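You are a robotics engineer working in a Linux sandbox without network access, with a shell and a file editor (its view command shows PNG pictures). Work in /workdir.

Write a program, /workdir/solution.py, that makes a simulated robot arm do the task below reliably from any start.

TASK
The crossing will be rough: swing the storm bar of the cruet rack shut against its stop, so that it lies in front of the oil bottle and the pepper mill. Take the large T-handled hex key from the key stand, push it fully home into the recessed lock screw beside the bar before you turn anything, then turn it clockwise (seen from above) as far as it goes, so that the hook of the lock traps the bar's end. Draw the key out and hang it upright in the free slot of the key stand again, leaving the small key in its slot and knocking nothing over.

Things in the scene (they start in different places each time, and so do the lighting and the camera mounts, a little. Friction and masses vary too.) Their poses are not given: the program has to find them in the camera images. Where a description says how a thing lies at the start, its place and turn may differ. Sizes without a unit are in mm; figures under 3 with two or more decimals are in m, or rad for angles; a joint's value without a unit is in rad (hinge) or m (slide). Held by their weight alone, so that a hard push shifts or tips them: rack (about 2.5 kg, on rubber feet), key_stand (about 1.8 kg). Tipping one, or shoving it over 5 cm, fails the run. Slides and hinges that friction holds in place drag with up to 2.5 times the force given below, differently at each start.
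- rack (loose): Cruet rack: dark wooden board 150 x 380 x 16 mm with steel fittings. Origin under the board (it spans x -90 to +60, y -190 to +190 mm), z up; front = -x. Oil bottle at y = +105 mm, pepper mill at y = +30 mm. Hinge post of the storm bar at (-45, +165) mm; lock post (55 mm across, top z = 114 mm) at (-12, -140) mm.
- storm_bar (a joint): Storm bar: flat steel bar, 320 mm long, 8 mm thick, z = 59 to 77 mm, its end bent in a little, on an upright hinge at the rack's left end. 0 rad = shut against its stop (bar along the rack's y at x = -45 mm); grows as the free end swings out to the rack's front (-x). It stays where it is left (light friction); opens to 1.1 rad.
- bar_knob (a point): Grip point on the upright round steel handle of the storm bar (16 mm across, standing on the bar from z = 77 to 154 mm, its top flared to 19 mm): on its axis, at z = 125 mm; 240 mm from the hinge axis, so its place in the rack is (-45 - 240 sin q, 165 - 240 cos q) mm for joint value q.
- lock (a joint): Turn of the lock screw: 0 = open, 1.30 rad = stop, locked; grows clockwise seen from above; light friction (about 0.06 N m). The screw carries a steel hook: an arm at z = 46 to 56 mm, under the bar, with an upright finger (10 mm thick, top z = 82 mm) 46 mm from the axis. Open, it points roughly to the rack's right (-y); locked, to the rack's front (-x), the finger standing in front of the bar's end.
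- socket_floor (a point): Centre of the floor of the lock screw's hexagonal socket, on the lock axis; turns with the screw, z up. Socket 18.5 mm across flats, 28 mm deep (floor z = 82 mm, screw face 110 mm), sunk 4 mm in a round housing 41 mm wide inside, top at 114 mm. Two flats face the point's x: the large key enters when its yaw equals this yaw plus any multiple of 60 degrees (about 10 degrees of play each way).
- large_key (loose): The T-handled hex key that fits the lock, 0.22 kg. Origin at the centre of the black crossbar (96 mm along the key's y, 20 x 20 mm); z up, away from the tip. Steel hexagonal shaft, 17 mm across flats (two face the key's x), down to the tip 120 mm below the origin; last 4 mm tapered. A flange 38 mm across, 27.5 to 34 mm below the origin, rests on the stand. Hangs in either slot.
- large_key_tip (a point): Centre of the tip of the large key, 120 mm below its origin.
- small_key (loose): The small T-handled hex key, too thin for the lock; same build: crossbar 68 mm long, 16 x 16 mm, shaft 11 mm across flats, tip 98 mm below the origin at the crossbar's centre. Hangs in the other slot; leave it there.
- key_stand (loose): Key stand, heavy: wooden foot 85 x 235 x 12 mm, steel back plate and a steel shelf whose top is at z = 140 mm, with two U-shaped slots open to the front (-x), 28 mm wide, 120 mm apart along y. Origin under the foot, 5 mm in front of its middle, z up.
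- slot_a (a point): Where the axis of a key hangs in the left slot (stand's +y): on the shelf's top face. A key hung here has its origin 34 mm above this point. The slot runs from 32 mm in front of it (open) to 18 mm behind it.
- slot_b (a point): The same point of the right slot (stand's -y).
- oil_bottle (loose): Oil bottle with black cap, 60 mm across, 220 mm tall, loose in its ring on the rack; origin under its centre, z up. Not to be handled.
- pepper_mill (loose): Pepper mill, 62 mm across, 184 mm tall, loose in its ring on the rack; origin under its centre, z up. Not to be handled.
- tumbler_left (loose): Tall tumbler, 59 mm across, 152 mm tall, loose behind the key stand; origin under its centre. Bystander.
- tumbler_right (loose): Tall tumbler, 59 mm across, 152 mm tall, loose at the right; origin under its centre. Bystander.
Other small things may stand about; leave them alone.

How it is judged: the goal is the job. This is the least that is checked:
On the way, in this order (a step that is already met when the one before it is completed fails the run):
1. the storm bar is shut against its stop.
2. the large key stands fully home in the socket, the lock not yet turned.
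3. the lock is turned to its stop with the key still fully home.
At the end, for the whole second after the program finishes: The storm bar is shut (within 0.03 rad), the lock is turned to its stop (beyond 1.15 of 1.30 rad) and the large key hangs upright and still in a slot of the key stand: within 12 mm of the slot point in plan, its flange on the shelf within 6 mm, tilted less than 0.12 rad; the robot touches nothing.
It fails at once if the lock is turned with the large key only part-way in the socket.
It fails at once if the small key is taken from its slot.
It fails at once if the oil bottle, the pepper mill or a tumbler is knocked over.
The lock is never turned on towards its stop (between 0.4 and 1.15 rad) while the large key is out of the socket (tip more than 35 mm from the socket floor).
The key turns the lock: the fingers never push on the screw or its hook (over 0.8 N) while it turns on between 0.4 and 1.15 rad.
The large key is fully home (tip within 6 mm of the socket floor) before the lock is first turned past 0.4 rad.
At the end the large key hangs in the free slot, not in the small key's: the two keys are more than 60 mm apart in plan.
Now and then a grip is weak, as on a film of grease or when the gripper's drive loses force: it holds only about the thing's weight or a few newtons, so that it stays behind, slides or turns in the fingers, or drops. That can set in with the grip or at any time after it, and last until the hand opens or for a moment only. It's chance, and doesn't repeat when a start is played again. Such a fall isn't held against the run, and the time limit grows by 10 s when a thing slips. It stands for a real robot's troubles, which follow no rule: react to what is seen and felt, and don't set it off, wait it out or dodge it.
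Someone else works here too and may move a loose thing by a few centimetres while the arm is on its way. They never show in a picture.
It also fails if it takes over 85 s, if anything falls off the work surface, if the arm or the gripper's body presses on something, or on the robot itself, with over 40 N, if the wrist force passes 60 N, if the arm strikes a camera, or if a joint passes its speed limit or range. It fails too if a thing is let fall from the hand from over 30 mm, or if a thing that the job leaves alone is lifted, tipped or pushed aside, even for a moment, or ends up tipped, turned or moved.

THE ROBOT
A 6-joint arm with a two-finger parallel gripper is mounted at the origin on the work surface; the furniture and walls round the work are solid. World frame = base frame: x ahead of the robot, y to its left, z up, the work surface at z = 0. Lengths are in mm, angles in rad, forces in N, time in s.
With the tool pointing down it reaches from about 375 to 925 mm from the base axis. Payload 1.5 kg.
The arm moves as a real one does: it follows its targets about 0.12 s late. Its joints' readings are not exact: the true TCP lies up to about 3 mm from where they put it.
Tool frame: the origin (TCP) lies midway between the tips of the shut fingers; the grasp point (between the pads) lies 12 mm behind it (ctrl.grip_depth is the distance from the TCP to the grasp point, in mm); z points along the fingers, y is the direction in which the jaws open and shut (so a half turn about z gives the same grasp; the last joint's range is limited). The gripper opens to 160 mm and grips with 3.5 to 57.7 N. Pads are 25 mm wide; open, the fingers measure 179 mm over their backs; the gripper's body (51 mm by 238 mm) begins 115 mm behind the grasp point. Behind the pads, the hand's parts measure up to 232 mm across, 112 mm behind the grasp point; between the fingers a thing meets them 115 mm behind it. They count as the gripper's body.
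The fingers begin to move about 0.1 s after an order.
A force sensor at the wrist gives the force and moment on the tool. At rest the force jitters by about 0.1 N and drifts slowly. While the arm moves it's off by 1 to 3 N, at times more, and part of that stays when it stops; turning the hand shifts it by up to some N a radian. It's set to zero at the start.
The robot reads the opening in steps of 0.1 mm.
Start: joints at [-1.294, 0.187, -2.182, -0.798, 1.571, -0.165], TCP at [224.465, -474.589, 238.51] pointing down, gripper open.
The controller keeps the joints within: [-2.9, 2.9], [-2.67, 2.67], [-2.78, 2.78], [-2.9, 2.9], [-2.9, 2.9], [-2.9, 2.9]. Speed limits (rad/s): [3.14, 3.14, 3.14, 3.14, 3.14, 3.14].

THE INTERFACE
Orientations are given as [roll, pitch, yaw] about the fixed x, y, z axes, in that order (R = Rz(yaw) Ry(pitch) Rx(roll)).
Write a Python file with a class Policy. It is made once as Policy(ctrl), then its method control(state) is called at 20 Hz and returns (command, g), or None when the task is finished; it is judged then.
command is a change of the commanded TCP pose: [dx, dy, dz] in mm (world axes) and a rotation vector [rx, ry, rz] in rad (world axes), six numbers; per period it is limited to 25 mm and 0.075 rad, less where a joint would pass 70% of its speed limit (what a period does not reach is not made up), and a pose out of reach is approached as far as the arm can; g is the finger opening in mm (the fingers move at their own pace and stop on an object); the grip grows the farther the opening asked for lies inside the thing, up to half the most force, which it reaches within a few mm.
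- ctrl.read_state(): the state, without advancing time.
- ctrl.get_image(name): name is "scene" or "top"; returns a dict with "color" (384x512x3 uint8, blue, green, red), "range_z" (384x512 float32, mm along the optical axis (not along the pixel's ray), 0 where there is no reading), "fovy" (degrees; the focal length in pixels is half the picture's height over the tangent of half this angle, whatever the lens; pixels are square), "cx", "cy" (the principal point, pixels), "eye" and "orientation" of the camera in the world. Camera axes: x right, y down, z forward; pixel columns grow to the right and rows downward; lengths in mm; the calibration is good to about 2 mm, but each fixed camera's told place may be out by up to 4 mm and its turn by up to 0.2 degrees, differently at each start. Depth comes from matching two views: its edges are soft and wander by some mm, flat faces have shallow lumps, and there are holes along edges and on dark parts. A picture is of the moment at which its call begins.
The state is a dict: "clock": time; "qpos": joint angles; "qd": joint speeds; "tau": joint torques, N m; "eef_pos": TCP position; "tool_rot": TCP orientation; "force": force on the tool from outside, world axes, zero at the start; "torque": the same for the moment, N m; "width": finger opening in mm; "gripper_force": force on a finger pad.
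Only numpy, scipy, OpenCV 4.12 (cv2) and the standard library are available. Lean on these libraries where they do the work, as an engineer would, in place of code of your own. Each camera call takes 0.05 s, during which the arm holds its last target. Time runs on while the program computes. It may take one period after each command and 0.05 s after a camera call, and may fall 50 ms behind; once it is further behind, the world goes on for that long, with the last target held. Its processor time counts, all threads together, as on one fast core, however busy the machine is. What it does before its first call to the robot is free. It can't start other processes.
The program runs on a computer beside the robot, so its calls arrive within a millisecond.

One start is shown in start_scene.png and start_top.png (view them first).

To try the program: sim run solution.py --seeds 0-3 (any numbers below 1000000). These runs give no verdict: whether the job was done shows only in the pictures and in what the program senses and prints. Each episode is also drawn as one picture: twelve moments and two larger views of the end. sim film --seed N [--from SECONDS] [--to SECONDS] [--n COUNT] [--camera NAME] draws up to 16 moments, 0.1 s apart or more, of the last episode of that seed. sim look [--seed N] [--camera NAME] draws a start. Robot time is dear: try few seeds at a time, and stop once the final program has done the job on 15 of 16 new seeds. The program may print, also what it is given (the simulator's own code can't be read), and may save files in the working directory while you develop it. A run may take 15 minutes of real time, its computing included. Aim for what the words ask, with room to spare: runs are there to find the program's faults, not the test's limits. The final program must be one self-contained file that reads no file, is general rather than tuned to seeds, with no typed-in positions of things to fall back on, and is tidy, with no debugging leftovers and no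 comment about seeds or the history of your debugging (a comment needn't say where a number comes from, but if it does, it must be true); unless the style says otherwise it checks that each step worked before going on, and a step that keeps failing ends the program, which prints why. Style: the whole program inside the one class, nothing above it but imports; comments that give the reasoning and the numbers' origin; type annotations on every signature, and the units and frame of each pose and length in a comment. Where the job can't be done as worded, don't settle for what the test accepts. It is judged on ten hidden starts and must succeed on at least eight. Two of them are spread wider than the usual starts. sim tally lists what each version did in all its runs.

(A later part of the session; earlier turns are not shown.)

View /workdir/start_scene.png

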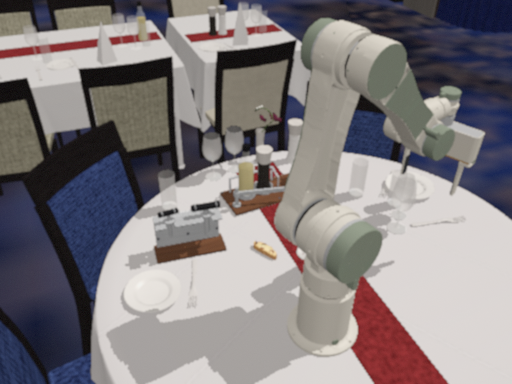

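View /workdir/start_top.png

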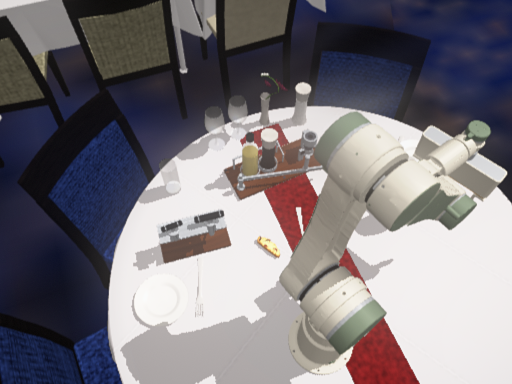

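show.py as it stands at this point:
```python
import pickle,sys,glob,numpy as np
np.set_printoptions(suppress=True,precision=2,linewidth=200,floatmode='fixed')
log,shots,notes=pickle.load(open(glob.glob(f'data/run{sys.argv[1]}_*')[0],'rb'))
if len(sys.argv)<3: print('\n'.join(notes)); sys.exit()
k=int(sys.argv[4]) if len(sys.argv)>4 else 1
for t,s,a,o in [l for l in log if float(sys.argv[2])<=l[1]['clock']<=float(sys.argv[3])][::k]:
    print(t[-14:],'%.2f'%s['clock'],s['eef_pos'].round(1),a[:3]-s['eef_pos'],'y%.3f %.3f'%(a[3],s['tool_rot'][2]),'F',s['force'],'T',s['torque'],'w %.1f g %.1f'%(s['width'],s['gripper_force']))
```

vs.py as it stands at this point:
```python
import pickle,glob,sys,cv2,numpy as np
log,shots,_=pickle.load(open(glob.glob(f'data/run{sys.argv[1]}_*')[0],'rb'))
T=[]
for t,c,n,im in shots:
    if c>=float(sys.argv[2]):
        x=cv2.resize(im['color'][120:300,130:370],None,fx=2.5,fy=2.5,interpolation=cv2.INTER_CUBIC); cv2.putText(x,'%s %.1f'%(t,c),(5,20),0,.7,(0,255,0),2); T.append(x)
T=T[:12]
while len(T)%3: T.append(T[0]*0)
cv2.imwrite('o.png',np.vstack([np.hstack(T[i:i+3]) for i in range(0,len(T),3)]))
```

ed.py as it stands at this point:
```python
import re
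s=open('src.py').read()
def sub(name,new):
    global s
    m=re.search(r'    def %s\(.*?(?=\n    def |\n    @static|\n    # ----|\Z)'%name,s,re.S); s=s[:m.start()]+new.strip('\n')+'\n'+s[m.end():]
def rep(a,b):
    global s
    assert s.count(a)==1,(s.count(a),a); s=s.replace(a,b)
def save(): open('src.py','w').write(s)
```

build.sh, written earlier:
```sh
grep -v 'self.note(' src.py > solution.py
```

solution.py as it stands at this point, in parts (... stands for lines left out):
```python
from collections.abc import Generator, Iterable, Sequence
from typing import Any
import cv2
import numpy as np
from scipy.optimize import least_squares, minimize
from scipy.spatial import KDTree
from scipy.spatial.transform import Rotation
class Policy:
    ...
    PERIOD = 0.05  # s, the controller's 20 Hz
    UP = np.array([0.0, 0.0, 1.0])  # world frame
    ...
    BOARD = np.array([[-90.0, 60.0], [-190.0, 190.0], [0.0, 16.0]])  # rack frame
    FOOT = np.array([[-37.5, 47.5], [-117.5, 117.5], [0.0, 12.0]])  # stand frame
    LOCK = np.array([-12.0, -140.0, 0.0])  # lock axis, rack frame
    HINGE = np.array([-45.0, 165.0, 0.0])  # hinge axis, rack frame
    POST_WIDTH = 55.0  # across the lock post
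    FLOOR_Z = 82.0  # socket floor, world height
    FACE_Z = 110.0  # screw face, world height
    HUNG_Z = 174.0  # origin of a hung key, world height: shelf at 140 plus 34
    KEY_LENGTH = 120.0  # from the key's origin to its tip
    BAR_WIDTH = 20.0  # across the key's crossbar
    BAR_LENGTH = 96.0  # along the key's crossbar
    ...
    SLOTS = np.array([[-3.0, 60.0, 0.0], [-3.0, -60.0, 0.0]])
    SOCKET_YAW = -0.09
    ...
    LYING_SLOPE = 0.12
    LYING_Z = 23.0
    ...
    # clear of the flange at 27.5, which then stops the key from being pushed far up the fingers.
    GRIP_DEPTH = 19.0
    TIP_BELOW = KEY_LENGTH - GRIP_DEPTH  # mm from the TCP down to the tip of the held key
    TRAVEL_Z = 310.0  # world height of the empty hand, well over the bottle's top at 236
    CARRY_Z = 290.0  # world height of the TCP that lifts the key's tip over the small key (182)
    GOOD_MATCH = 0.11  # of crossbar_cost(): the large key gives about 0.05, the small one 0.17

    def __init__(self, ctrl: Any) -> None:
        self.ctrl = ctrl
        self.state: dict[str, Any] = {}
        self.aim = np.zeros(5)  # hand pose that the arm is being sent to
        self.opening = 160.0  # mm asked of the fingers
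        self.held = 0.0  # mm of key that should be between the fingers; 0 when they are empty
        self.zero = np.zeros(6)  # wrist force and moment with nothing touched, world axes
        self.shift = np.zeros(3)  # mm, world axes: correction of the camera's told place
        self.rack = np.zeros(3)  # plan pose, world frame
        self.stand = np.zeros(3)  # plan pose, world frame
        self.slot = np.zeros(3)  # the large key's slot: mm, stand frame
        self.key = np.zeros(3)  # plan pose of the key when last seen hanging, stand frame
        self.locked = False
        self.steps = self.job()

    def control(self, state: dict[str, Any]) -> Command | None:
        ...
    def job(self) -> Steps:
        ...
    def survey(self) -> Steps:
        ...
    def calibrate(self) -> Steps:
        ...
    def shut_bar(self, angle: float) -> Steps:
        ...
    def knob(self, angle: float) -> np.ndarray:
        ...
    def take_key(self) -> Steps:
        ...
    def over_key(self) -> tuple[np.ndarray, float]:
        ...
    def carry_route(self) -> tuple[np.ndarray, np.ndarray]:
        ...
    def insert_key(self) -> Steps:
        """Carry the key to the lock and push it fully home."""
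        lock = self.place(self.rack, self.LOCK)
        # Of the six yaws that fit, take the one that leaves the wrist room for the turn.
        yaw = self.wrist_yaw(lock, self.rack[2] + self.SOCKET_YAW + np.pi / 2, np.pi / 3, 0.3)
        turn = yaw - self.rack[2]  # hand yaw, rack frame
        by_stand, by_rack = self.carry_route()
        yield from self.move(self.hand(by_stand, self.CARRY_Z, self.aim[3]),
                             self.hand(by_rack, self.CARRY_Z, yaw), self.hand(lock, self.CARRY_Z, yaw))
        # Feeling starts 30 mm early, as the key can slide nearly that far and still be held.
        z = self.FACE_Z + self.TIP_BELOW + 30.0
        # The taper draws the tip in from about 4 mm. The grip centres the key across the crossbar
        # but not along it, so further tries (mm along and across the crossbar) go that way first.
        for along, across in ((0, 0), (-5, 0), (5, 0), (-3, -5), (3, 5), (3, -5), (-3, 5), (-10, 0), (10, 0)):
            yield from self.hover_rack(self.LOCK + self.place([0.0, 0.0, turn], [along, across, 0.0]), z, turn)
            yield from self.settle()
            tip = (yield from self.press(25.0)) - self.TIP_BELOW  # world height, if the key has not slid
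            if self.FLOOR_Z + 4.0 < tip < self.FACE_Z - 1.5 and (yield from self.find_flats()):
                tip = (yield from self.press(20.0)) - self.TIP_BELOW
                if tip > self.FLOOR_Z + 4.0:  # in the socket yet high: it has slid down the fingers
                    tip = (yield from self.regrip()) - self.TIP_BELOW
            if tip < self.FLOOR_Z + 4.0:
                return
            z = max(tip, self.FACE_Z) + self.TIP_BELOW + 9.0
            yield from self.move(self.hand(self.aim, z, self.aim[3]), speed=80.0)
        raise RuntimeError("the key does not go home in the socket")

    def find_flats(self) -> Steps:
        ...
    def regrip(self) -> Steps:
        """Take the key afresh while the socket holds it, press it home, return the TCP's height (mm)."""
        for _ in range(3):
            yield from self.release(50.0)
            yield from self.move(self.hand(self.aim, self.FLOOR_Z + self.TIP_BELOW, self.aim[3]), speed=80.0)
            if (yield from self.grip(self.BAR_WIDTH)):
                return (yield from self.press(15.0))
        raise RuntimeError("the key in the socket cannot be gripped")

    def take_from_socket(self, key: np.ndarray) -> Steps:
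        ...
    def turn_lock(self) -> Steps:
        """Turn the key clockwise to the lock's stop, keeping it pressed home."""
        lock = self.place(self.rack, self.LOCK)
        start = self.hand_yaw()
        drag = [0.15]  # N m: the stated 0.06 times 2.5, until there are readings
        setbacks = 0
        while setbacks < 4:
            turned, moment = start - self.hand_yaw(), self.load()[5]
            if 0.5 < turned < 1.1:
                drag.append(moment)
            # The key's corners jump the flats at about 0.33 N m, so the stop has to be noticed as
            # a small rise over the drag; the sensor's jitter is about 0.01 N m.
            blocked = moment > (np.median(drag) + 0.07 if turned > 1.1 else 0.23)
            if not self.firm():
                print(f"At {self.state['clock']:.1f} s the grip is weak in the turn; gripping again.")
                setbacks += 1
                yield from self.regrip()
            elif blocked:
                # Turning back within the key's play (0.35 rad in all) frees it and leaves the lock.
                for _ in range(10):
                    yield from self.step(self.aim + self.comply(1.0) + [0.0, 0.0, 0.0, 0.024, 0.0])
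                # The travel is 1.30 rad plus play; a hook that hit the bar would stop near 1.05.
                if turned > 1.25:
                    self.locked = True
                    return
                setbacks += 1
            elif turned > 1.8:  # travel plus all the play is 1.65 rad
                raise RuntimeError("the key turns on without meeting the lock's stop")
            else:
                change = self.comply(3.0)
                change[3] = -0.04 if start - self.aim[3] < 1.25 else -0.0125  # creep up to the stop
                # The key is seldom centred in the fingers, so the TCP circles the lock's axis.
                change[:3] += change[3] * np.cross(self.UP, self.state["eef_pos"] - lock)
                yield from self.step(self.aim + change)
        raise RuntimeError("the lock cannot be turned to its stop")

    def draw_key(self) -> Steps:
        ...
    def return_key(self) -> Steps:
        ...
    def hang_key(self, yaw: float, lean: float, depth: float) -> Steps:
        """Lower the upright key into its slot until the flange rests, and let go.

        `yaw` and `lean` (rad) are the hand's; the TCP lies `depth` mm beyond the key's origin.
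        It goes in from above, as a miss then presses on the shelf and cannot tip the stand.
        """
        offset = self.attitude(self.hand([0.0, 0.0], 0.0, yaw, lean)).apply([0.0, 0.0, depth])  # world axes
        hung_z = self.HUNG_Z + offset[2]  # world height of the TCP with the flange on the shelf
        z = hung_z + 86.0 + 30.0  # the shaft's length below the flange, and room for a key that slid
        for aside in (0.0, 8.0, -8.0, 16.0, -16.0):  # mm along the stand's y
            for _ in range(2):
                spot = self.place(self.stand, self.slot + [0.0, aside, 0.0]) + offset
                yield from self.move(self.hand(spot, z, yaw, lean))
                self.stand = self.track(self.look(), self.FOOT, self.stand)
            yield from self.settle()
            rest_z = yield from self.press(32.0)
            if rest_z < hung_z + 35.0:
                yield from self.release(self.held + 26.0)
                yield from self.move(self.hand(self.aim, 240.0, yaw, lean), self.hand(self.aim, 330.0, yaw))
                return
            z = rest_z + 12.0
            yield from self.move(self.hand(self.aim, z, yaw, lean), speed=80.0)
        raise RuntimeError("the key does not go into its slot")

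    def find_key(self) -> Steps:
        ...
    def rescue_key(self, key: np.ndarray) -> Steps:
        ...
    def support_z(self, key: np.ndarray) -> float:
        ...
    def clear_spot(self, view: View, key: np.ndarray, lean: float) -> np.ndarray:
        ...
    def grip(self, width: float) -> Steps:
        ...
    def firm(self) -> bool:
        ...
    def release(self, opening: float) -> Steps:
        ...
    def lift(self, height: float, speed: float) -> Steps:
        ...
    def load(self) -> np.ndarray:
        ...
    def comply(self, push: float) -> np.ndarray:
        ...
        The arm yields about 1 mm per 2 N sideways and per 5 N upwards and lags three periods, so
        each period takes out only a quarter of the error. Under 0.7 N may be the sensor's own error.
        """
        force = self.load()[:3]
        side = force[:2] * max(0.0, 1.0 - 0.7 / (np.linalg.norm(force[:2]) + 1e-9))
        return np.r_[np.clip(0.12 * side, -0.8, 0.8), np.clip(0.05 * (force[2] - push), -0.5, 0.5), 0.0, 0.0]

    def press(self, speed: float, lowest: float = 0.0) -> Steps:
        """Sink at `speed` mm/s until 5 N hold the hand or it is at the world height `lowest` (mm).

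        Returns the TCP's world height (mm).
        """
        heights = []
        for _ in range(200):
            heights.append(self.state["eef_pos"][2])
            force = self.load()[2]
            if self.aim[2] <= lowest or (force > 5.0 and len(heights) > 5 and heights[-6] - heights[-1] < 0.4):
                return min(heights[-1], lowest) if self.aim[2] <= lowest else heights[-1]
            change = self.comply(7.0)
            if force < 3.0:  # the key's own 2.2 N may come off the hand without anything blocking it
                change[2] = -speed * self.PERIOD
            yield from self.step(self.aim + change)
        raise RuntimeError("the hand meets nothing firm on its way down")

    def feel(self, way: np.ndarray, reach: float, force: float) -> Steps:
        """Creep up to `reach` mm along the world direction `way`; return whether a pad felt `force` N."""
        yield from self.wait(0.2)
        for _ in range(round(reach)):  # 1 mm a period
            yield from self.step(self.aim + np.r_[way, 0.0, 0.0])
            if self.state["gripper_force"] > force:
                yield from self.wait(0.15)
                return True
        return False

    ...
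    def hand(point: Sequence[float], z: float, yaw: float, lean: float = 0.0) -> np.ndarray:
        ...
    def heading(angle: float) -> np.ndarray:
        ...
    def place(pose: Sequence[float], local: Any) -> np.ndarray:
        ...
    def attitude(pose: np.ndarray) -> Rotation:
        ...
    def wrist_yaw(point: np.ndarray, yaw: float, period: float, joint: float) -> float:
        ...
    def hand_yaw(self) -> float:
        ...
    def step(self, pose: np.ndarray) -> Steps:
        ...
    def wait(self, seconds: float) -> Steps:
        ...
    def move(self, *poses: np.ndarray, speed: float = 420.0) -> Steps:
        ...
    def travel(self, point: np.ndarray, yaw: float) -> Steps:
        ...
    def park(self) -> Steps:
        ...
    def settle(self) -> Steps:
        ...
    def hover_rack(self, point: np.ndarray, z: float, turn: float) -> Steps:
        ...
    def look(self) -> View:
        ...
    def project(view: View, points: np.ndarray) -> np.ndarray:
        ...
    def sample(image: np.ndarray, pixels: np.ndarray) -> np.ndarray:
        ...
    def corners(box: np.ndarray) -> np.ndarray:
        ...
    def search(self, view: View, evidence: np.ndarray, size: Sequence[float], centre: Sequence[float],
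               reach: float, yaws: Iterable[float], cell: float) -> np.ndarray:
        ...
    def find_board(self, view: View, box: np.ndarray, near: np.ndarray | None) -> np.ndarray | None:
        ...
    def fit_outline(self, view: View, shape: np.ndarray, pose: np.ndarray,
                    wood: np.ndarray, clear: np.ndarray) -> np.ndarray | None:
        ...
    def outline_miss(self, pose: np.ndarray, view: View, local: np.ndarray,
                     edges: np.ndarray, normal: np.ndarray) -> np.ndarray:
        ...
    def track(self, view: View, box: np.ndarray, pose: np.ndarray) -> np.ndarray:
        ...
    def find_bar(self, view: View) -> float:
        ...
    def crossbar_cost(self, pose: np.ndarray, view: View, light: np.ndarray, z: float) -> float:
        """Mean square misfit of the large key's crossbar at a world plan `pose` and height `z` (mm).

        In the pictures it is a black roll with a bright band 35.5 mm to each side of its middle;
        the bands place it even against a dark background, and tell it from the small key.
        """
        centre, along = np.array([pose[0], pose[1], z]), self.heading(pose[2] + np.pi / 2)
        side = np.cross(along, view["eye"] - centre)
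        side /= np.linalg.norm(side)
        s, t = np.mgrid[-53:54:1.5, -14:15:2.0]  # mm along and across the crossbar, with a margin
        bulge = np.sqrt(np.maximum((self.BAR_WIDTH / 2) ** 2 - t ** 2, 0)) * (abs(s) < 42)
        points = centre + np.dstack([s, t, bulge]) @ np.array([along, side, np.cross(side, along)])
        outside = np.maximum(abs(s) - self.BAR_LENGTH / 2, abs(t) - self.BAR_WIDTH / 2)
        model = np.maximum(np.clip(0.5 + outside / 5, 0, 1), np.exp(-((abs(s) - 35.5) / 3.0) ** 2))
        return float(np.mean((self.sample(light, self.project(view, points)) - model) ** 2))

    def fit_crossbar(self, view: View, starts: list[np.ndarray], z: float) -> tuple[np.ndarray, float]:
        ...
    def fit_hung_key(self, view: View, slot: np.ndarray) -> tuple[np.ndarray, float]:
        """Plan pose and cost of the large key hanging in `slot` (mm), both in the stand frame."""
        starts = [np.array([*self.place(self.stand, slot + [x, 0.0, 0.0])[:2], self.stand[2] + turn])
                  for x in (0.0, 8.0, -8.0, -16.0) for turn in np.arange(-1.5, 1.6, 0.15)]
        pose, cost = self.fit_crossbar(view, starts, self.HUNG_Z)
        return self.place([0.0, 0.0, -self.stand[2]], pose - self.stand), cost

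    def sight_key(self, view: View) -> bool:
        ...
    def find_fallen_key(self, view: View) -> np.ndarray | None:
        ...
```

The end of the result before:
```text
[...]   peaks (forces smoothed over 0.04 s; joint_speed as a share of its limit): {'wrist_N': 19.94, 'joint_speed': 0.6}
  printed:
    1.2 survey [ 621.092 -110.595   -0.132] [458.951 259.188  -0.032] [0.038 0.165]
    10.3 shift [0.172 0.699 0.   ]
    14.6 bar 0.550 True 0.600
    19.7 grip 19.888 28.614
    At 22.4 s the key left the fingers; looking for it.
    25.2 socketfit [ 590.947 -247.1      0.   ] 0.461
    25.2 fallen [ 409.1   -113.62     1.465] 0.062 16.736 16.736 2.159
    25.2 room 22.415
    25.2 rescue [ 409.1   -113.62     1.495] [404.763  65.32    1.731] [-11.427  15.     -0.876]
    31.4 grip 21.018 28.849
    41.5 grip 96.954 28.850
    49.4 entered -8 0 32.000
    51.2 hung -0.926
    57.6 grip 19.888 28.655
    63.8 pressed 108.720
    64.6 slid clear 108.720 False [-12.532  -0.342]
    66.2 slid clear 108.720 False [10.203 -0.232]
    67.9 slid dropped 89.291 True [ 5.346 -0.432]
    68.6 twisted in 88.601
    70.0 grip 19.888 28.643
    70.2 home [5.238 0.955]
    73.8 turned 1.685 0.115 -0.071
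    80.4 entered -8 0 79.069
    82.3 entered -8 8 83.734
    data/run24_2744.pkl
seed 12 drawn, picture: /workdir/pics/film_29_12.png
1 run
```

```bash
cd /workdir; python3 show.py 24 | grep -E " key |FIT"; python3 show.py 24 63.4 70.4 3; python3 vs.py 24 51
```

View /workdir/o.png

```text
1.2 key [-3.874 59.019 -0.158] 0.038
16.8 key [-3.343 59.462 -0.171] 0.034
23.0 key [-54.412  59.495  -1.611] 0.159
25.2 key [-54.658  57.908  -1.55 ] 0.158
52.7 key [ 1.603 60.906 -1.445] 0.081
54.7 key [-10.288  59.134  -1.428] 0.092
seat_key/press 63.42 [ 590.20 -247.30  211.80] [ 0.77  0.20 -2.59] y-0.746 -0.746 F [ 0.01 -0.12 -2.07] T [ 0.04 -0.01  0.01] w 19.9 g 28.7
seat_key/press 63.57 [ 591.40 -248.10  209.80] [-0.61  1.10 -1.79] y-0.746 -0.746 F [-2.38  1.40  6.96] T [ 0.33  0.63 -0.01] w 19.9 g 28.6
seat_key/press 63.72 [ 592.20 -248.30  209.70] [-2.24  1.99 -0.86] y-0.746 -0.746 F [-3.71  2.42 10.19] T [0.62 0.98 0.01] w 19.8 g 28.8
seat_key/slide 63.97 [ 591.20 -247.80  209.80] [-2.76  2.97 -0.08] y-0.746 -0.747 F [-0.71  0.93  6.10] T [0.16 0.12 0.01] w 19.8 g 28.8
seat_key/slide 64.12 [ 589.30 -246.80  209.80] [-2.32  3.53  0.11] y-0.746 -0.747 F [ 0.32 -0.38  3.63] T [-0.16 -0.32 -0.00] w 19.8 g 28.8
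seat_key/slide 64.27 [ 587.00 -245.30  209.70] [-1.35  3.61  0.48] y-0.746 -0.748 F [ 0.43 -1.14  4.85] T [-0.30 -0.33 -0.00] w 19.8 g 28.8
seat_key/slide 64.42 [ 585.30 -243.10  209.60] [-0.85  3.10  0.97] y-0.746 -0.747 F [ 0.77 -0.90  5.09] T [-0.37 -0.30  0.01] w 19.8 g 28.8
seat_key/slide 64.57 [ 581.50 -238.80  206.30] [ 2.65 -2.43  4.07] y-0.746 -0.746 F [-0.59  0.67 -4.44] T [0.03 0.02 0.00] w 19.8 g 28.8
seat_key/slide 64.82 [ 581.90 -239.40  207.50] [ 3.78 -3.31  2.16] y-0.746 -0.745 F [-0.95  0.42 -2.25] T [0.02 0.06 0.00] w 19.8 g 28.8
seat_key/slide 64.97 [ 584.70 -241.80  208.30] [ 2.62 -2.24  0.73] y-0.746 -0.746 F [-1.25  0.82 -1.01] T [0.28 0.27 0.00] w 19.8 g 28.8
seat_key/slide 65.12 [ 586.20 -243.10  207.40] [ 2.61 -2.34  1.30] y-0.746 -0.746 F [-2.96  2.47  0.43] T [0.77 0.81 0.00] w 19.8 g 28.8
seat_key/slide 65.27 [ 588.20 -245.10  207.50] [ 2.20 -1.77  0.98] y-0.746 -0.746 F [-2.37  2.54  0.72] T [0.81 0.73 0.01] w 19.8 g 28.9
seat_key/slide 65.42 [ 589.70 -246.70  207.10] [ 2.32 -1.57  1.08] y-0.746 -0.746 F [-2.43  2.18  0.82] T [ 0.83  0.71 -0.02] w 19.8 g 28.9
seat_key/slide 65.57 [ 591.40 -248.30  207.10] [ 2.23 -1.26  0.91] y-0.746 -0.746 F [-2.32  2.46  1.33] T [0.84 0.72 0.01] w 19.8 g 28.8
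seat_key/slide 65.72 [ 593.10 -249.90  207.10] [ 2.15 -1.02  0.85] y-0.746 -0.746 F [-2.18  2.41  2.52] T [0.80 0.72 0.00] w 19.8 g 28.8
seat_key/slide 65.87 [ 594.70 -251.30  207.10] [ 2.19 -0.90  0.96] y-0.746 -0.746 F [-2.75  2.28  3.40] T [0.79 0.72 0.01] w 19.8 g 28.8
seat_key/slide 66.02 [ 596.30 -252.60  207.10] [ 2.34 -0.84  1.18] y-0.746 -0.746 F [-2.77  2.41  3.83] T [0.76 0.74 0.01] w 19.8 g 28.8
seat_key/slide 66.17 [ 597.80 -253.80  207.10] [0.00 0.00 1.31] y-0.746 -0.746 F [-2.45  2.37  3.52] T [ 0.71  0.77 -0.01] w 19.8 g 28.8
seat_key/slide 66.42 [ 597.00 -253.90  206.30] [1.97 1.77 1.88] y-0.746 -0.746 F [-0.95  1.35 -1.89] T [ 0.50  0.14 -0.00] w 19.8 g 28.9
seat_key/press 66.57 [ 596.60 -253.40  205.90] [-0.37 -0.02  0.35] y-0.746 -0.747 F [ 0.22  1.14 -1.77] T [ 0.26 -0.02  0.02] w 19.8 g 28.9
seat_key/press 66.72 [ 595.50 -253.20  205.00] [ 0.75 -0.19 -1.80] y-0.746 -0.746 F [-0.03  1.06 -2.38] T [ 0.30 -0.20  0.00] w 19.8 g 28.9
seat_key/press 66.87 [ 595.60 -253.20  202.40] [ 0.67 -0.14 -2.20] y-0.746 -0.746 F [-0.78  0.80 -2.12] T [ 0.44 -0.06  0.00] w 19.8 g 28.9
seat_key/press 67.02 [ 595.40 -252.90  198.90] [ 0.79 -0.09 -1.66] y-0.746 -0.746 F [-0.64  1.89 -1.70] T [0.57 0.04 0.01] w 19.8 g 28.9
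seat_key/press 67.17 [ 595.50 -252.70  195.90] [ 0.66 -0.02 -1.66] y-0.746 -0.746 F [-0.77  1.77 -1.39] T [ 0.79  0.06 -0.02] w 19.8 g 28.9
seat_key/press 67.32 [ 595.60 -252.50  193.10] [ 0.36  0.57 -1.91] y-0.746 -0.746 F [-1.55  2.87  0.14] T [1.01 0.24 0.02] w 19.8 g 28.9
seat_key/press 67.47 [ 595.70 -252.60  191.10] [-0.26  1.76 -0.07] y-0.746 -0.747 F [-2.12  4.20  4.19] T [1.35 0.51 0.03] w 19.8 g 28.9
seat_key/press 67.62 [ 595.40 -252.10  190.60] [-0.39  2.34  0.45] y-0.746 -0.747 F [-1.55  3.26  4.54] T [1.03 0.32 0.02] w 19.8 g 28.9
seat_key/press 67.77 [ 594.80 -251.40  190.30] [0.15 2.20 0.71] y-0.746 -0.747 F [0.06 1.75 3.63] T [ 0.44 -0.16  0.02] w 19.8 g 28.9
key/find_flats 67.92 [ 594.50 -250.90  190.30] [0.59 1.91 0.49] y-0.686 -0.747 F [0.57 0.75 2.98] T [ 0.01 -0.37  0.01] w 19.8 g 28.9
key/find_flats 68.07 [ 594.50 -250.50  190.00] [0.86 1.47 0.40] y-0.596 -0.691 F [ 0.94 -0.35  1.40] T [-0.15 -0.66 -0.09] w 19.8 g 28.9
key/find_flats 68.22 [ 594.70 -250.20  190.00] [ 0.98  1.06 -0.08] y-0.506 -0.604 F [ 1.30 -0.27  1.05] T [-0.03 -0.72 -0.10] w 19.8 g 28.9
seat_key/press 68.37 [ 595.20 -249.90  189.80] [ 0.63  0.88 -0.05] y-0.605 -0.518 F [0.26 0.91 3.67] T [ 0.24 -0.51 -0.17] w 19.8 g 28.9
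seat_key/press 68.52 [ 595.30 -250.00  189.60] [0.50 1.00 0.19] y-0.605 -0.544 F [-0.12  0.60  5.72] T [ 0.18 -0.30 -0.05] w 19.8 g 28.9
p/release/wait 68.67 [ 595.30 -250.00  189.60] [0.48 1.00 0.00] y-0.605 -0.551 F [0.13 0.62 6.06] T [ 0.12 -0.25 -0.06] w 19.8 g 28.9
p/release/wait 68.82 [ 593.40 -249.40  187.00] [2.42 0.40 2.63] y-0.605 -0.551 F [-0.99 -0.14 -1.24] T [-0.01  0.03  0.02] w 32.3 g 0.0
p/release/wait 68.97 [ 593.90 -249.20  187.10] [1.95 0.18 2.46] y-0.605 -0.552 F [-0.46  0.31 -0.19] T [ 0.03 -0.01 -0.00] w 49.0 g 0.0
ey/regrip/move 69.12 [ 594.40 -249.10  187.40] [ 1.44  0.12 -3.58] y-0.605 -0.551 F [-0.37  0.04  0.43] T [ 0.02  0.01 -0.01] w 49.9 g 0.0
grip/grip/wait 69.27 [ 595.60 -249.60  184.00] [ 0.24  0.64 -0.97] y-0.605 -0.551 F [ 0.17 -0.68  0.60] T [ 0.00 -0.03  0.01] w 49.9 g 0.0
grip/grip/wait 69.42 [ 594.40 -248.80  180.60] [ 1.39 -0.15  2.40] y-0.605 -0.551 F [-0.32  0.24 -0.41] T [ 0.01 -0.00  0.01] w 49.9 g 0.0
grip/grip/wait 69.57 [ 594.70 -249.00  180.80] [ 1.14 -0.02  2.20] y-0.605 -0.551 F [-0.74  0.21 -0.34] T [ 0.02 -0.01  0.02] w 45.7 g 0.0
grip/grip/wait 69.72 [ 595.00 -248.90  181.10] [ 0.83 -0.08  1.87] y-0.605 -0.551 F [0.15 1.19 0.37] T [ 0.18 -0.11  0.06] w 19.9 g 28.7
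grip/grip/wait 69.87 [ 594.90 -249.00  181.20] [ 0.93 -0.03  1.83] y-0.605 -0.551 F [-0.42  0.04 -0.71] T [ 0.04 -0.06  0.02] w 19.9 g 28.6
y/regrip/press 70.02 [ 594.80 -248.90  181.20] [ 0.99 -0.07  0.30] y-0.605 -0.551 F [-0.47 -0.09 -1.23] T [ 0.01 -0.09 -0.00] w 19.9 g 28.6
y/regrip/press 70.17 [ 595.30 -249.10  181.10] [ 0.54  0.10 -1.33] y-0.605 -0.551 F [-0.84  0.53  0.46] T [ 0.15  0.13 -0.00] w 19.9 g 28.6
_key/turn_lock 70.32 [ 596.30 -249.90  180.90] [-1.20  0.59 -0.31] y-0.725 -0.567 F [-2.88  1.17  7.53] T [0.47 0.80 0.02] w 19.8 g 28.8
```

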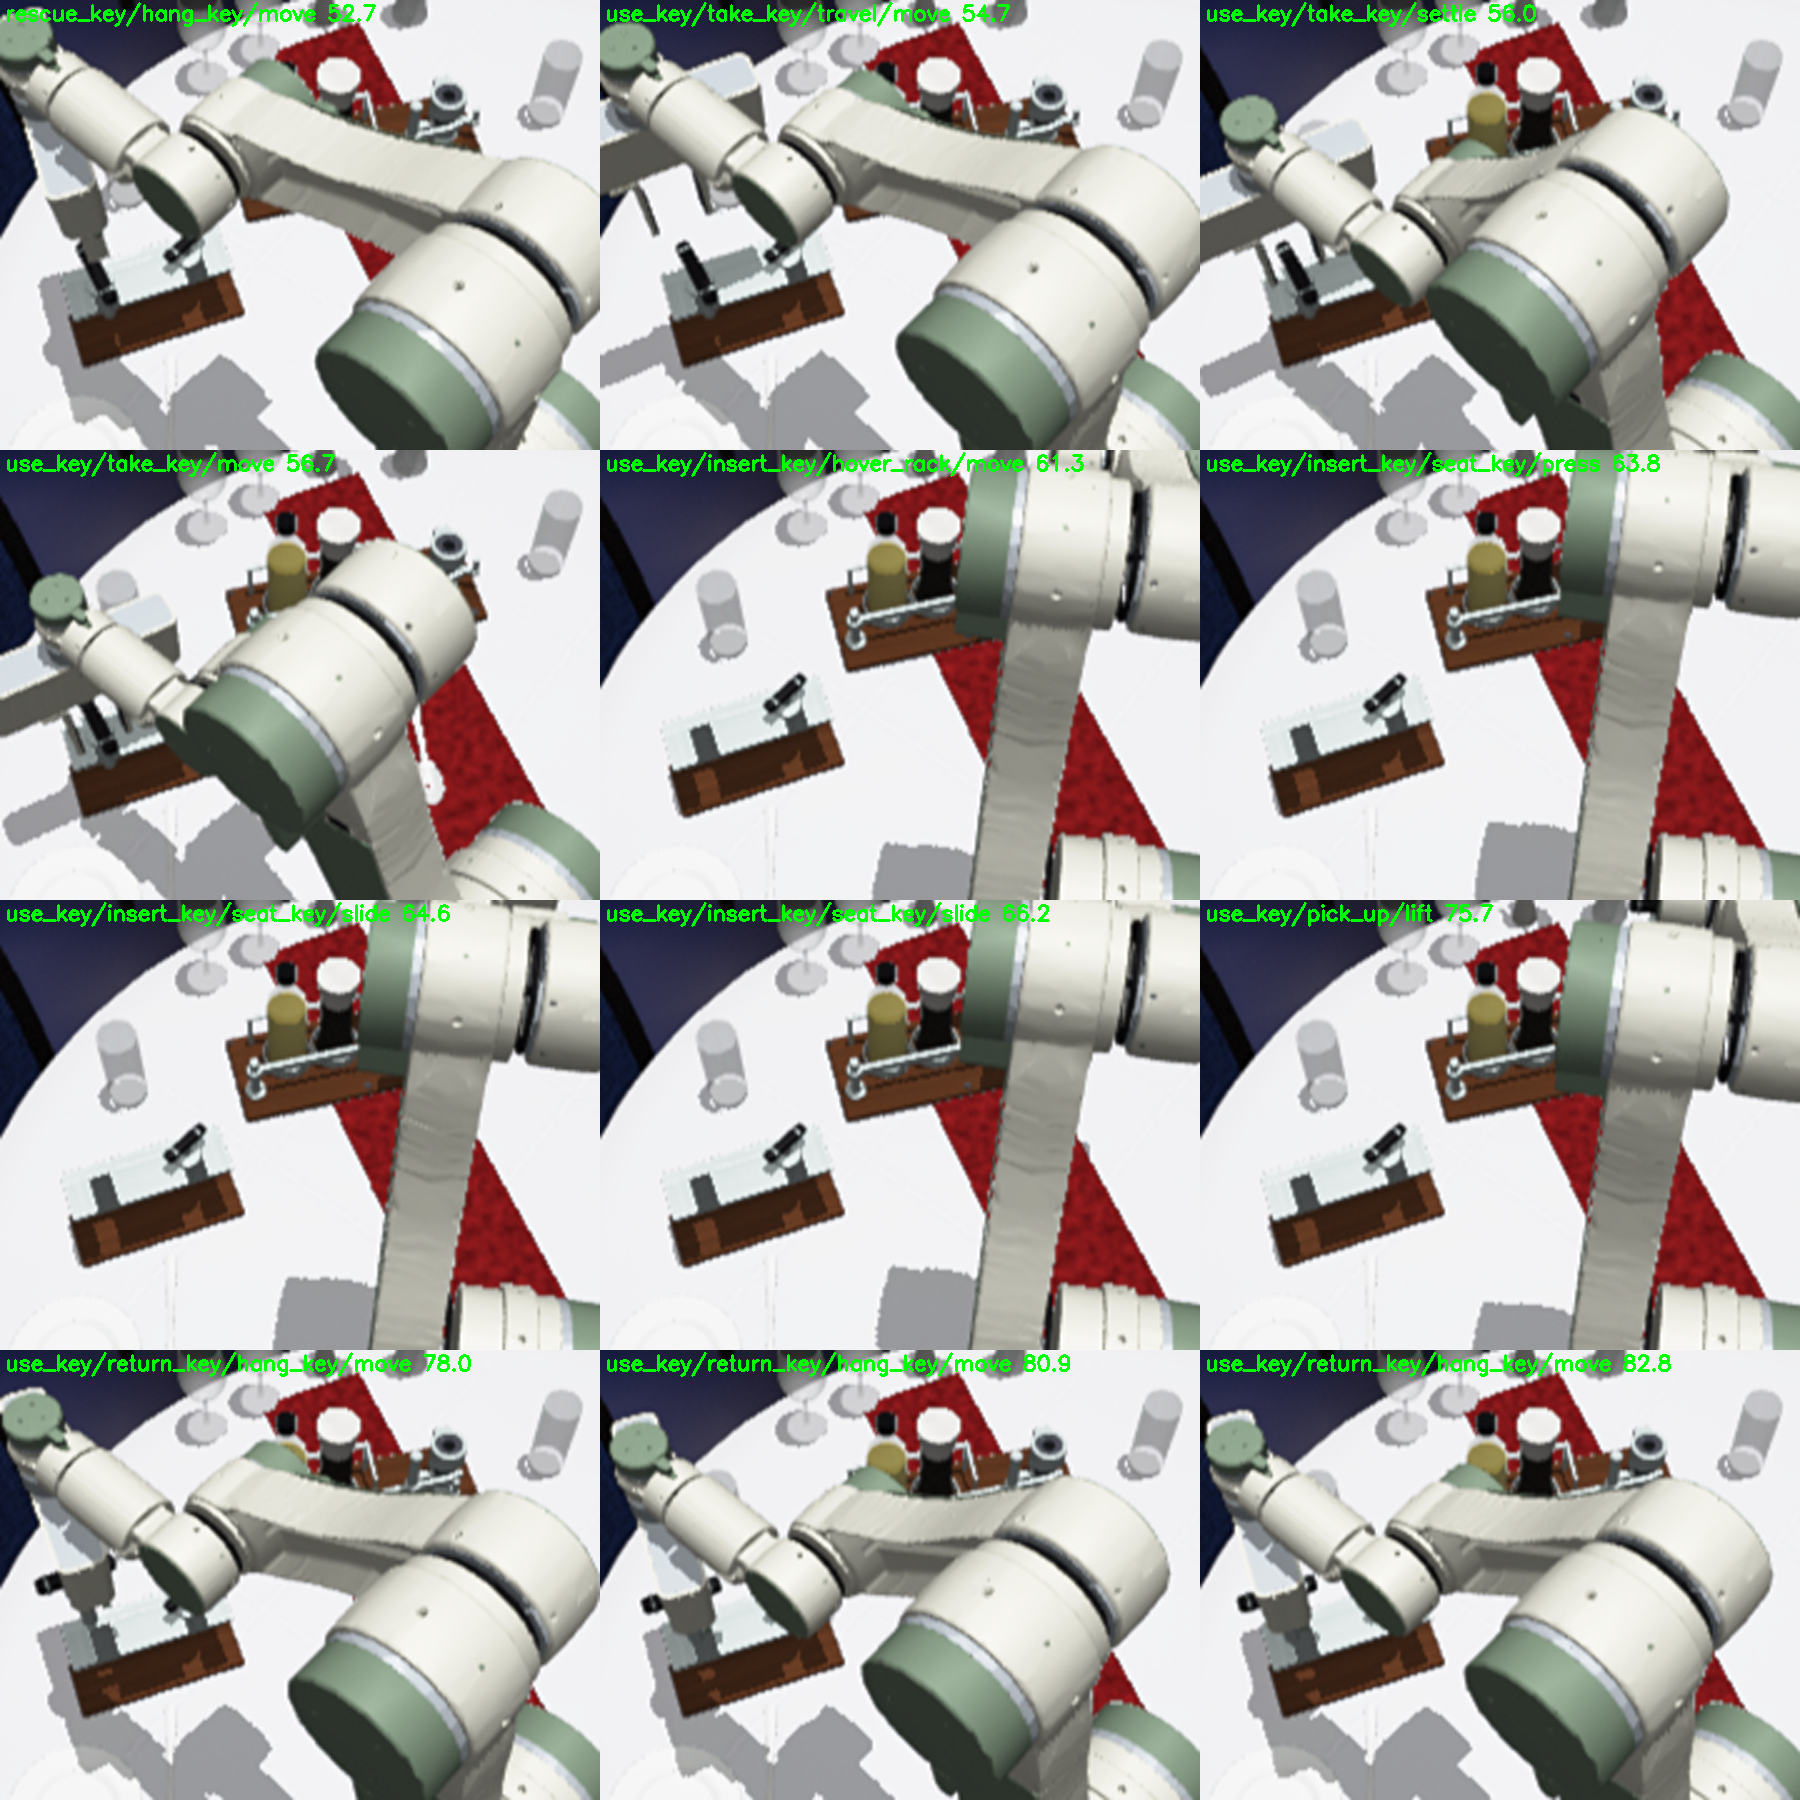

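```bash
cd /workdir; python3 - <<'E'
from ed import *
sub('press','''
    def press(self, speed: float, lowest: float = 0.0) -> Steps:
        """Sink at `speed` mm/s, giving way sideways, until the hand is held up by about 7 N.

        Returns the TCP's world height (mm), or the height `lowest` if it gets there unhindered.
        """
        heights = []
        for _ in range(240):
            heights.append(self.state["eef_pos"][2])
            force = self.load()[:3]
            # A side force may be a taper still finding its way in, so that gets a second.
            patience = 5 if np.linalg.norm(force[:2]) < 1.4 else 20  # periods
            if force[2] > 4.5 and len(heights) > patience and heights[-1 - patience] - heights[-1] < 0.4:
                return heights[-1]
            if self.aim[2] <= lowest and force[2] < 3.0:
                return lowest
            change = self.comply(7.0)
            if force[2] < 3.0:  # the key's own 2.2 N may come off the hand without anything blocking it
                change[2] = -speed * self.PERIOD
            yield from self.step(self.aim + change)
        raise RuntimeError("the hand meets nothing firm on its way down")
''')
rep('''self.slide(self.place([*lock[:2], self.aim[3]], [*sweep.pop(0), 0.0]))''','''self.slide(self.place([*lock[:2], self.aim[3]], [*sweep.pop(0), 0.0]), z)''')
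rep('''def slide(self, goal: np.ndarray) -> Steps:''','''def slide(self, goal: np.ndarray, level: float) -> Steps:''')
rep('''        Returns "dropped" if its tip sinks, "barred" if it is held up, and otherwise "clear".
        """
        level = self.state["eef_pos"][2]
''','''        Returns "dropped" if the TCP sinks from the world height `level` (mm), "barred" if the tip
        is held up (from about 3.3 N it would pivot in the fingers), and otherwise "clear".
        """
''')
rep("@ way < -5.0","@ way < -2.8")
rep("self.comply(5.0)[2:]","self.comply(4.0)[2:]")
rep('''            yield from self.move(self.hand(self.aim, self.FLOOR_Z + self.TIP_BELOW, self.aim[3]), speed=80.0)
''','''            lock = self.place(self.rack, self.LOCK)  # world point
            yield from self.move(self.hand(lock, self.FLOOR_Z + self.TIP_BELOW, self.aim[3]), speed=80.0)
''')
rep("elif turned > 1.8:  # travel plus all the play is 1.65 rad","elif turned > 2.0 or self.state[\"qpos\"][5] > 2.8:  # travel and play make 1.65; the wrist ends at 2.9")
rep("np.pi / 3, 0.3)","np.pi / 3, 0.2)")
rep('''        bulge = np.sqrt(np.maximum((self.BAR_WIDTH / 2) ** 2 - t ** 2, 0)) * (abs(s) < 42)
        points = centre + np.dstack([s, t, bulge]) @ np.array([along, side, np.cross(side, along)])
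''','''        # The points lie on the roll's side that faces the camera. Seen aslant, its rounded near end
        # reaches past that side, so there they go on towards the end's lower rim.
        bulge = np.sqrt(np.maximum((self.BAR_WIDTH / 2) ** 2 - t ** 2, 0))
        near_end = s * np.sign(along @ (view["eye"] - centre)) > 0
        bulge *= np.interp(abs(s), [40, 48], [1.0, self.EE]) * ~near_end + np.interp(abs(s), [40, 48], [1.0, -self.EE]) * near_end
        points = centre + np.dstack([s, t, bulge]) @ np.array([along, side, np.cross(side, along)])
''')
rep("for x in (0.0, 8.0, -8.0, -16.0) for turn in np.arange(-1.5, 1.6, 0.15)]","for x in (0.0, 4.0, -4.0, 8.0, -8.0, -16.0) for turn in np.arange(-1.5, 1.6, 0.15)]")
save()
E
cat > off.py <<'E'
import pickle,glob,numpy as np,src,cv2,time,sys
np.set_printoptions(suppress=True,precision=3,linewidth=200)
class C:
    grip_depth=11.5
    def get_image(s,n): return s.im
c=C(); p=src.Policy(c); T=[]
for run,times in (('24',(52.7,54.7,56.0)),('20',(53.4,55.4,56.5)),('21',(63.0,))):
  log,shots,_=pickle.load(open(glob.glob(f'data/run{run}_*')[0],'rb'))
  c.im=shots[0][3]; v=p.look(); p.rack=p.find_board(v,p.BOARD,None) if 0 else None
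  p.rack=p.find_board(v,p.BOARD,None); p.stand=p.find_board(v,p.FOOT,None); p.EE=.5
  slot=p.SLOTS[np.argmin([p.fit_hung_key(v,s)[1] for s in p.SLOTS])]
  for im in [shots[0][3]]+[min([s for s in shots if s[2]=='top'],key=lambda s:abs(s[1]-t))[3] for t in times]:
    c.im=im; v=p.look(); o=[]
    for p.EE in (0,.5,1): r=p.fit_hung_key(v,slot); o.append(np.r_[r[0],r[1]])
    print(run,*o)
    u=p.project(v,p.place(p.stand,slot+[0,0,174])); T.append(cv2.resize(cv2.getRectSubPix(im['color'],(45,45),tuple(map(float,u))),None,fx=8,fy=8,interpolation=cv2.INTER_CUBIC))
cv2.imwrite('o.png',np.vstack([np.hstack(T[:5]),np.hstack(T[5:10])]))
E
sed -i 's/^    def __init__(self, ctrl: Any) -> None:/    def note(self, *a): pass  # self.note(\n&/' src.py; python3 off.py
```

View /workdir/o.png

```text
24 [-3.845 58.77  -0.158  0.039] [-3.884 58.819 -0.153  0.041] [-3.904 58.99  -0.154  0.043]
24 [ 1.336 60.899 -1.441  0.081] [ 1.303 60.795 -1.451  0.079] [ 1.56  60.804 -1.454  0.081]
24 [ 1.143 60.672 -1.421  0.06 ] [ 0.572 60.652 -1.425  0.061] [ 0.701 60.655 -1.426  0.068]
24 [ 1.039 60.662 -1.411  0.06 ] [ 0.486 60.532 -1.412  0.062] [ 0.746 60.637 -1.414  0.068]
20 [-2.678 61.563  0.012  0.063] [-2.628 61.676  0.015  0.064] [-2.668 61.658  0.012  0.065]
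20 [-1.02  61.227  1.454  0.093] [-0.574 61.317  1.459  0.086] [-0.132 61.236  1.456  0.084]
20 [-0.954 61.132  1.444  0.092] [-0.395 60.948  1.437  0.084] [-0.203 60.953  1.441  0.081]
20 [-1.109 61.254  1.442  0.086] [-0.633 61.156  1.44   0.078] [-0.393 61.092  1.439  0.077]
21 [ -4.534 -59.507  -0.081   0.031] [ -4.495 -59.553  -0.083   0.031] [ -4.566 -59.553  -0.086   0.032]
21 [ -9.07  -54.521   1.36    0.1  ] [ -8.487 -54.647   1.361   0.103] [ -9.206 -54.557   1.364   0.105]
```

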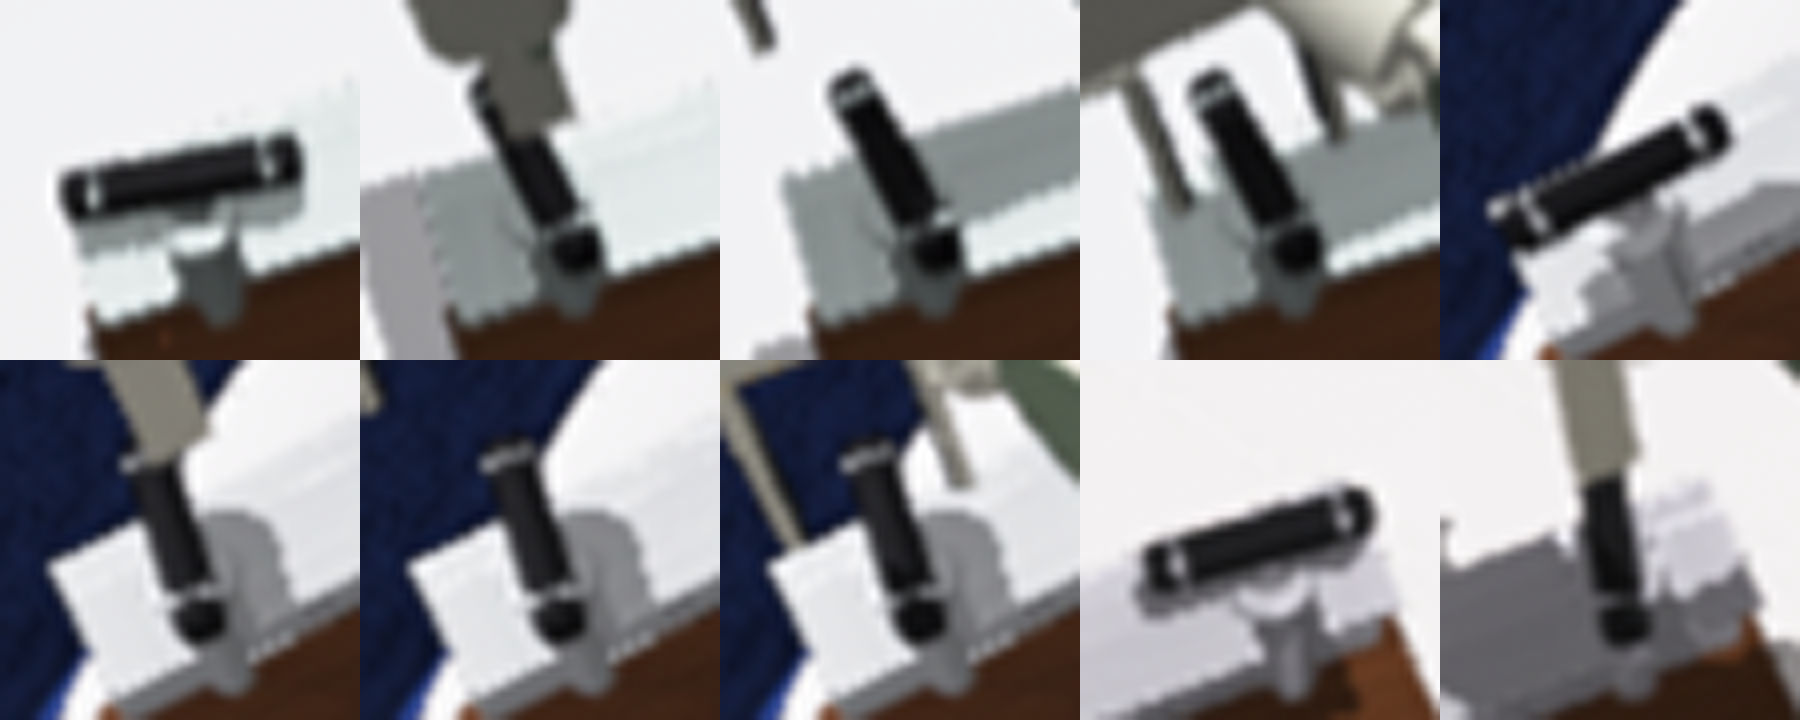

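```bash
cd /workdir; python3 - <<'E'
from ed import *
import ed,re
m=re.search(r"        # The points lie on the roll's side.*?\* near_end\n",ed.s,re.S)
ed.s=ed.s[:m.start()]+'''        # Short of its rounded ends, the points lie on the roll's side that faces the camera.
        bulge = np.sqrt(np.maximum((self.BAR_WIDTH / 2) ** 2 - t ** 2, 0)) * (abs(s) < 42)
'''+ed.s[m.end():]
rep('''        yield from self.move(self.hand(self.aim, 240.0, yaw, lean), self.hand(self.aim, 330.0, yaw))
''','''        # From 380 the fingers no longer hide the key from the camera.
        yield from self.move(self.hand(self.aim, 240.0, yaw, lean), self.hand(self.aim, 380.0, yaw))
''')
save()
E
sh build.sh; sim run dev.py --seeds 20-27 | grep -v -E "drawn|survey|entered -8 0 32|^  printed"
```

```text
seed 20: ran (42.41 s, 0.26 s of it while the program computed)
  peaks (forces smoothed over 0.04 s; joint_speed as a share of its limit): {'wrist_N': 14.31, 'joint_speed': 0.62}
    10.4 shift [-3.751  7.002  0.   ]
    14.5 bar 0.470 True -0.017
    19.2 grip 19.888 28.629
    25.5 pressed 104.470
    27.5 twisted in 81.023
    27.5 home [-0.9   -2.159]
    30.2 turned 1.538 0.135 -0.089
    39.6 hung -0.821
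    Done at 40.9 s: bar shut, lock turned, key hung.
    data/run25_2853.pkl
seed 21: ran (40.1 s, 0.25 s of it while the program computed)
  peaks (forces smoothed over 0.04 s; joint_speed as a share of its limit): {'wrist_N': 14.9, 'joint_speed': 0.57}
    1.2 NOFIT
    10.0 shift [-7.15  -3.124  0.   ]
    13.9 bar 0.402 True -0.470
    18.6 grip 19.888 28.745
    25.6 pressed 80.816
    25.6 home [ 0.957 -1.845]
    28.2 turned 1.502 0.112 -0.082
    30.1 NOFIT
    37.3 hung -1.042
    Done at 38.6 s: bar shut, lock turned, key hung.
    data/run27_2849.pkl
seed 22: ran (41.71 s, 0.26 s of it while the program computed)
  peaks (forces smoothed over 0.04 s; joint_speed as a share of its limit): {'wrist_N': 14.67, 'joint_speed': 0.49}
    10.6 shift [0.329 5.926 0.   ]
    14.4 bar 0.387 True 0.517
    19.4 grip 19.888 28.673
    26.8 pressed 81.072
    26.8 home [-0.285 -0.349]
    29.4 turned 1.488 0.147 -0.069
    38.9 hung -1.087
    Done at 40.2 s: bar shut, lock turned, key hung.
    data/run26_2850.pkl
seed 23: ran (41.45 s, 0.3 s of it while the program computed)
  peaks (forces smoothed over 0.04 s; joint_speed as a share of its limit): {'wrist_N': 13.75, 'joint_speed': 0.51}
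    10.6 shift [-1.1    5.738  0.   ]
    14.1 bar 0.270 True 0.659
    19.1 grip 19.775 28.803
    26.6 pressed 80.946
    26.6 home [-0.048 -0.189]
    29.1 turned 1.501 0.116 -0.082
    38.6 hung -1.068
    Done at 40.0 s: bar shut, lock turned, key hung.
    data/run28_2852.pkl
seed 24: ran (40.73 s, 0.23 s of it while the program computed)
  peaks (forces smoothed over 0.04 s; joint_speed as a share of its limit): {'wrist_N': 13.73, 'joint_speed': 0.64}
    10.1 shift [ 4.795 -5.316  0.   ]
    14.2 bar 0.480 True 0.342
    18.9 grip 19.775 28.801
    26.1 pressed 80.893
    26.1 home [ 0.719 -0.671]
    28.7 turned 1.502 0.166 -0.083
    37.9 hung -0.883
    Done at 39.2 s: bar shut, lock turned, key hung.
    data/run29_2881.pkl
seed 25: ran (41.81 s, 0.26 s of it while the program computed)
  peaks (forces smoothed over 0.04 s; joint_speed as a share of its limit): {'wrist_N': 14.11, 'joint_speed': 0.56}
    10.5 shift [1.679 1.766 0.   ]
    14.5 bar 0.476 True 0.151
    19.4 grip 19.888 28.700
    27.0 pressed 80.774
    27.0 home [ 0.228 -1.486]
    29.6 turned 1.514 0.157 -0.095
    39.0 hung -1.006
    Done at 40.3 s: bar shut, lock turned, key hung.
    data/run30_2884.pkl
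seed 26: ran (42.56 s, 0.26 s of it while the program computed)
  peaks (forces smoothed over 0.04 s; joint_speed as a share of its limit): {'wrist_N': 14.04, 'joint_speed': 0.5}
    At 4.5 s the rack is seen to have moved.
    4.5 MOVED [ 603.344 -166.667    0.06 ] [ 606.31  -165.869    0.085]
    10.7 shift [2.789 1.356 0.   ]
    14.3 bar 0.309 True 0.354
    19.6 grip 19.888 28.715
    27.5 pressed 80.870
    27.5 home [-0.793 -1.072]
    30.0 turned 1.477 0.103 -0.057
    39.8 hung -1.176
    Done at 41.1 s: bar shut, lock turned, key hung.
    data/run32_2887.pkl
seed 27: ran (42.64 s, 0.24 s of it while the program computed)
  peaks (forces smoothed over 0.04 s; joint_speed as a share of its limit): {'wrist_N': 12.9, 'joint_speed': 0.57}
    10.2 shift [-5.794  0.721  0.   ]
    14.2 bar 0.449 True -0.200
    19.2 grip 19.888 28.705
    25.7 pressed 104.174
    27.6 twisted in 80.833
    27.6 home [ 0.89  -1.736]
    30.4 turned 1.539 0.124 -0.090
    39.8 hung -1.175
    Done at 41.1 s: bar shut, lock turned, key hung.
    data/run31_2895.pkl
8 run
```

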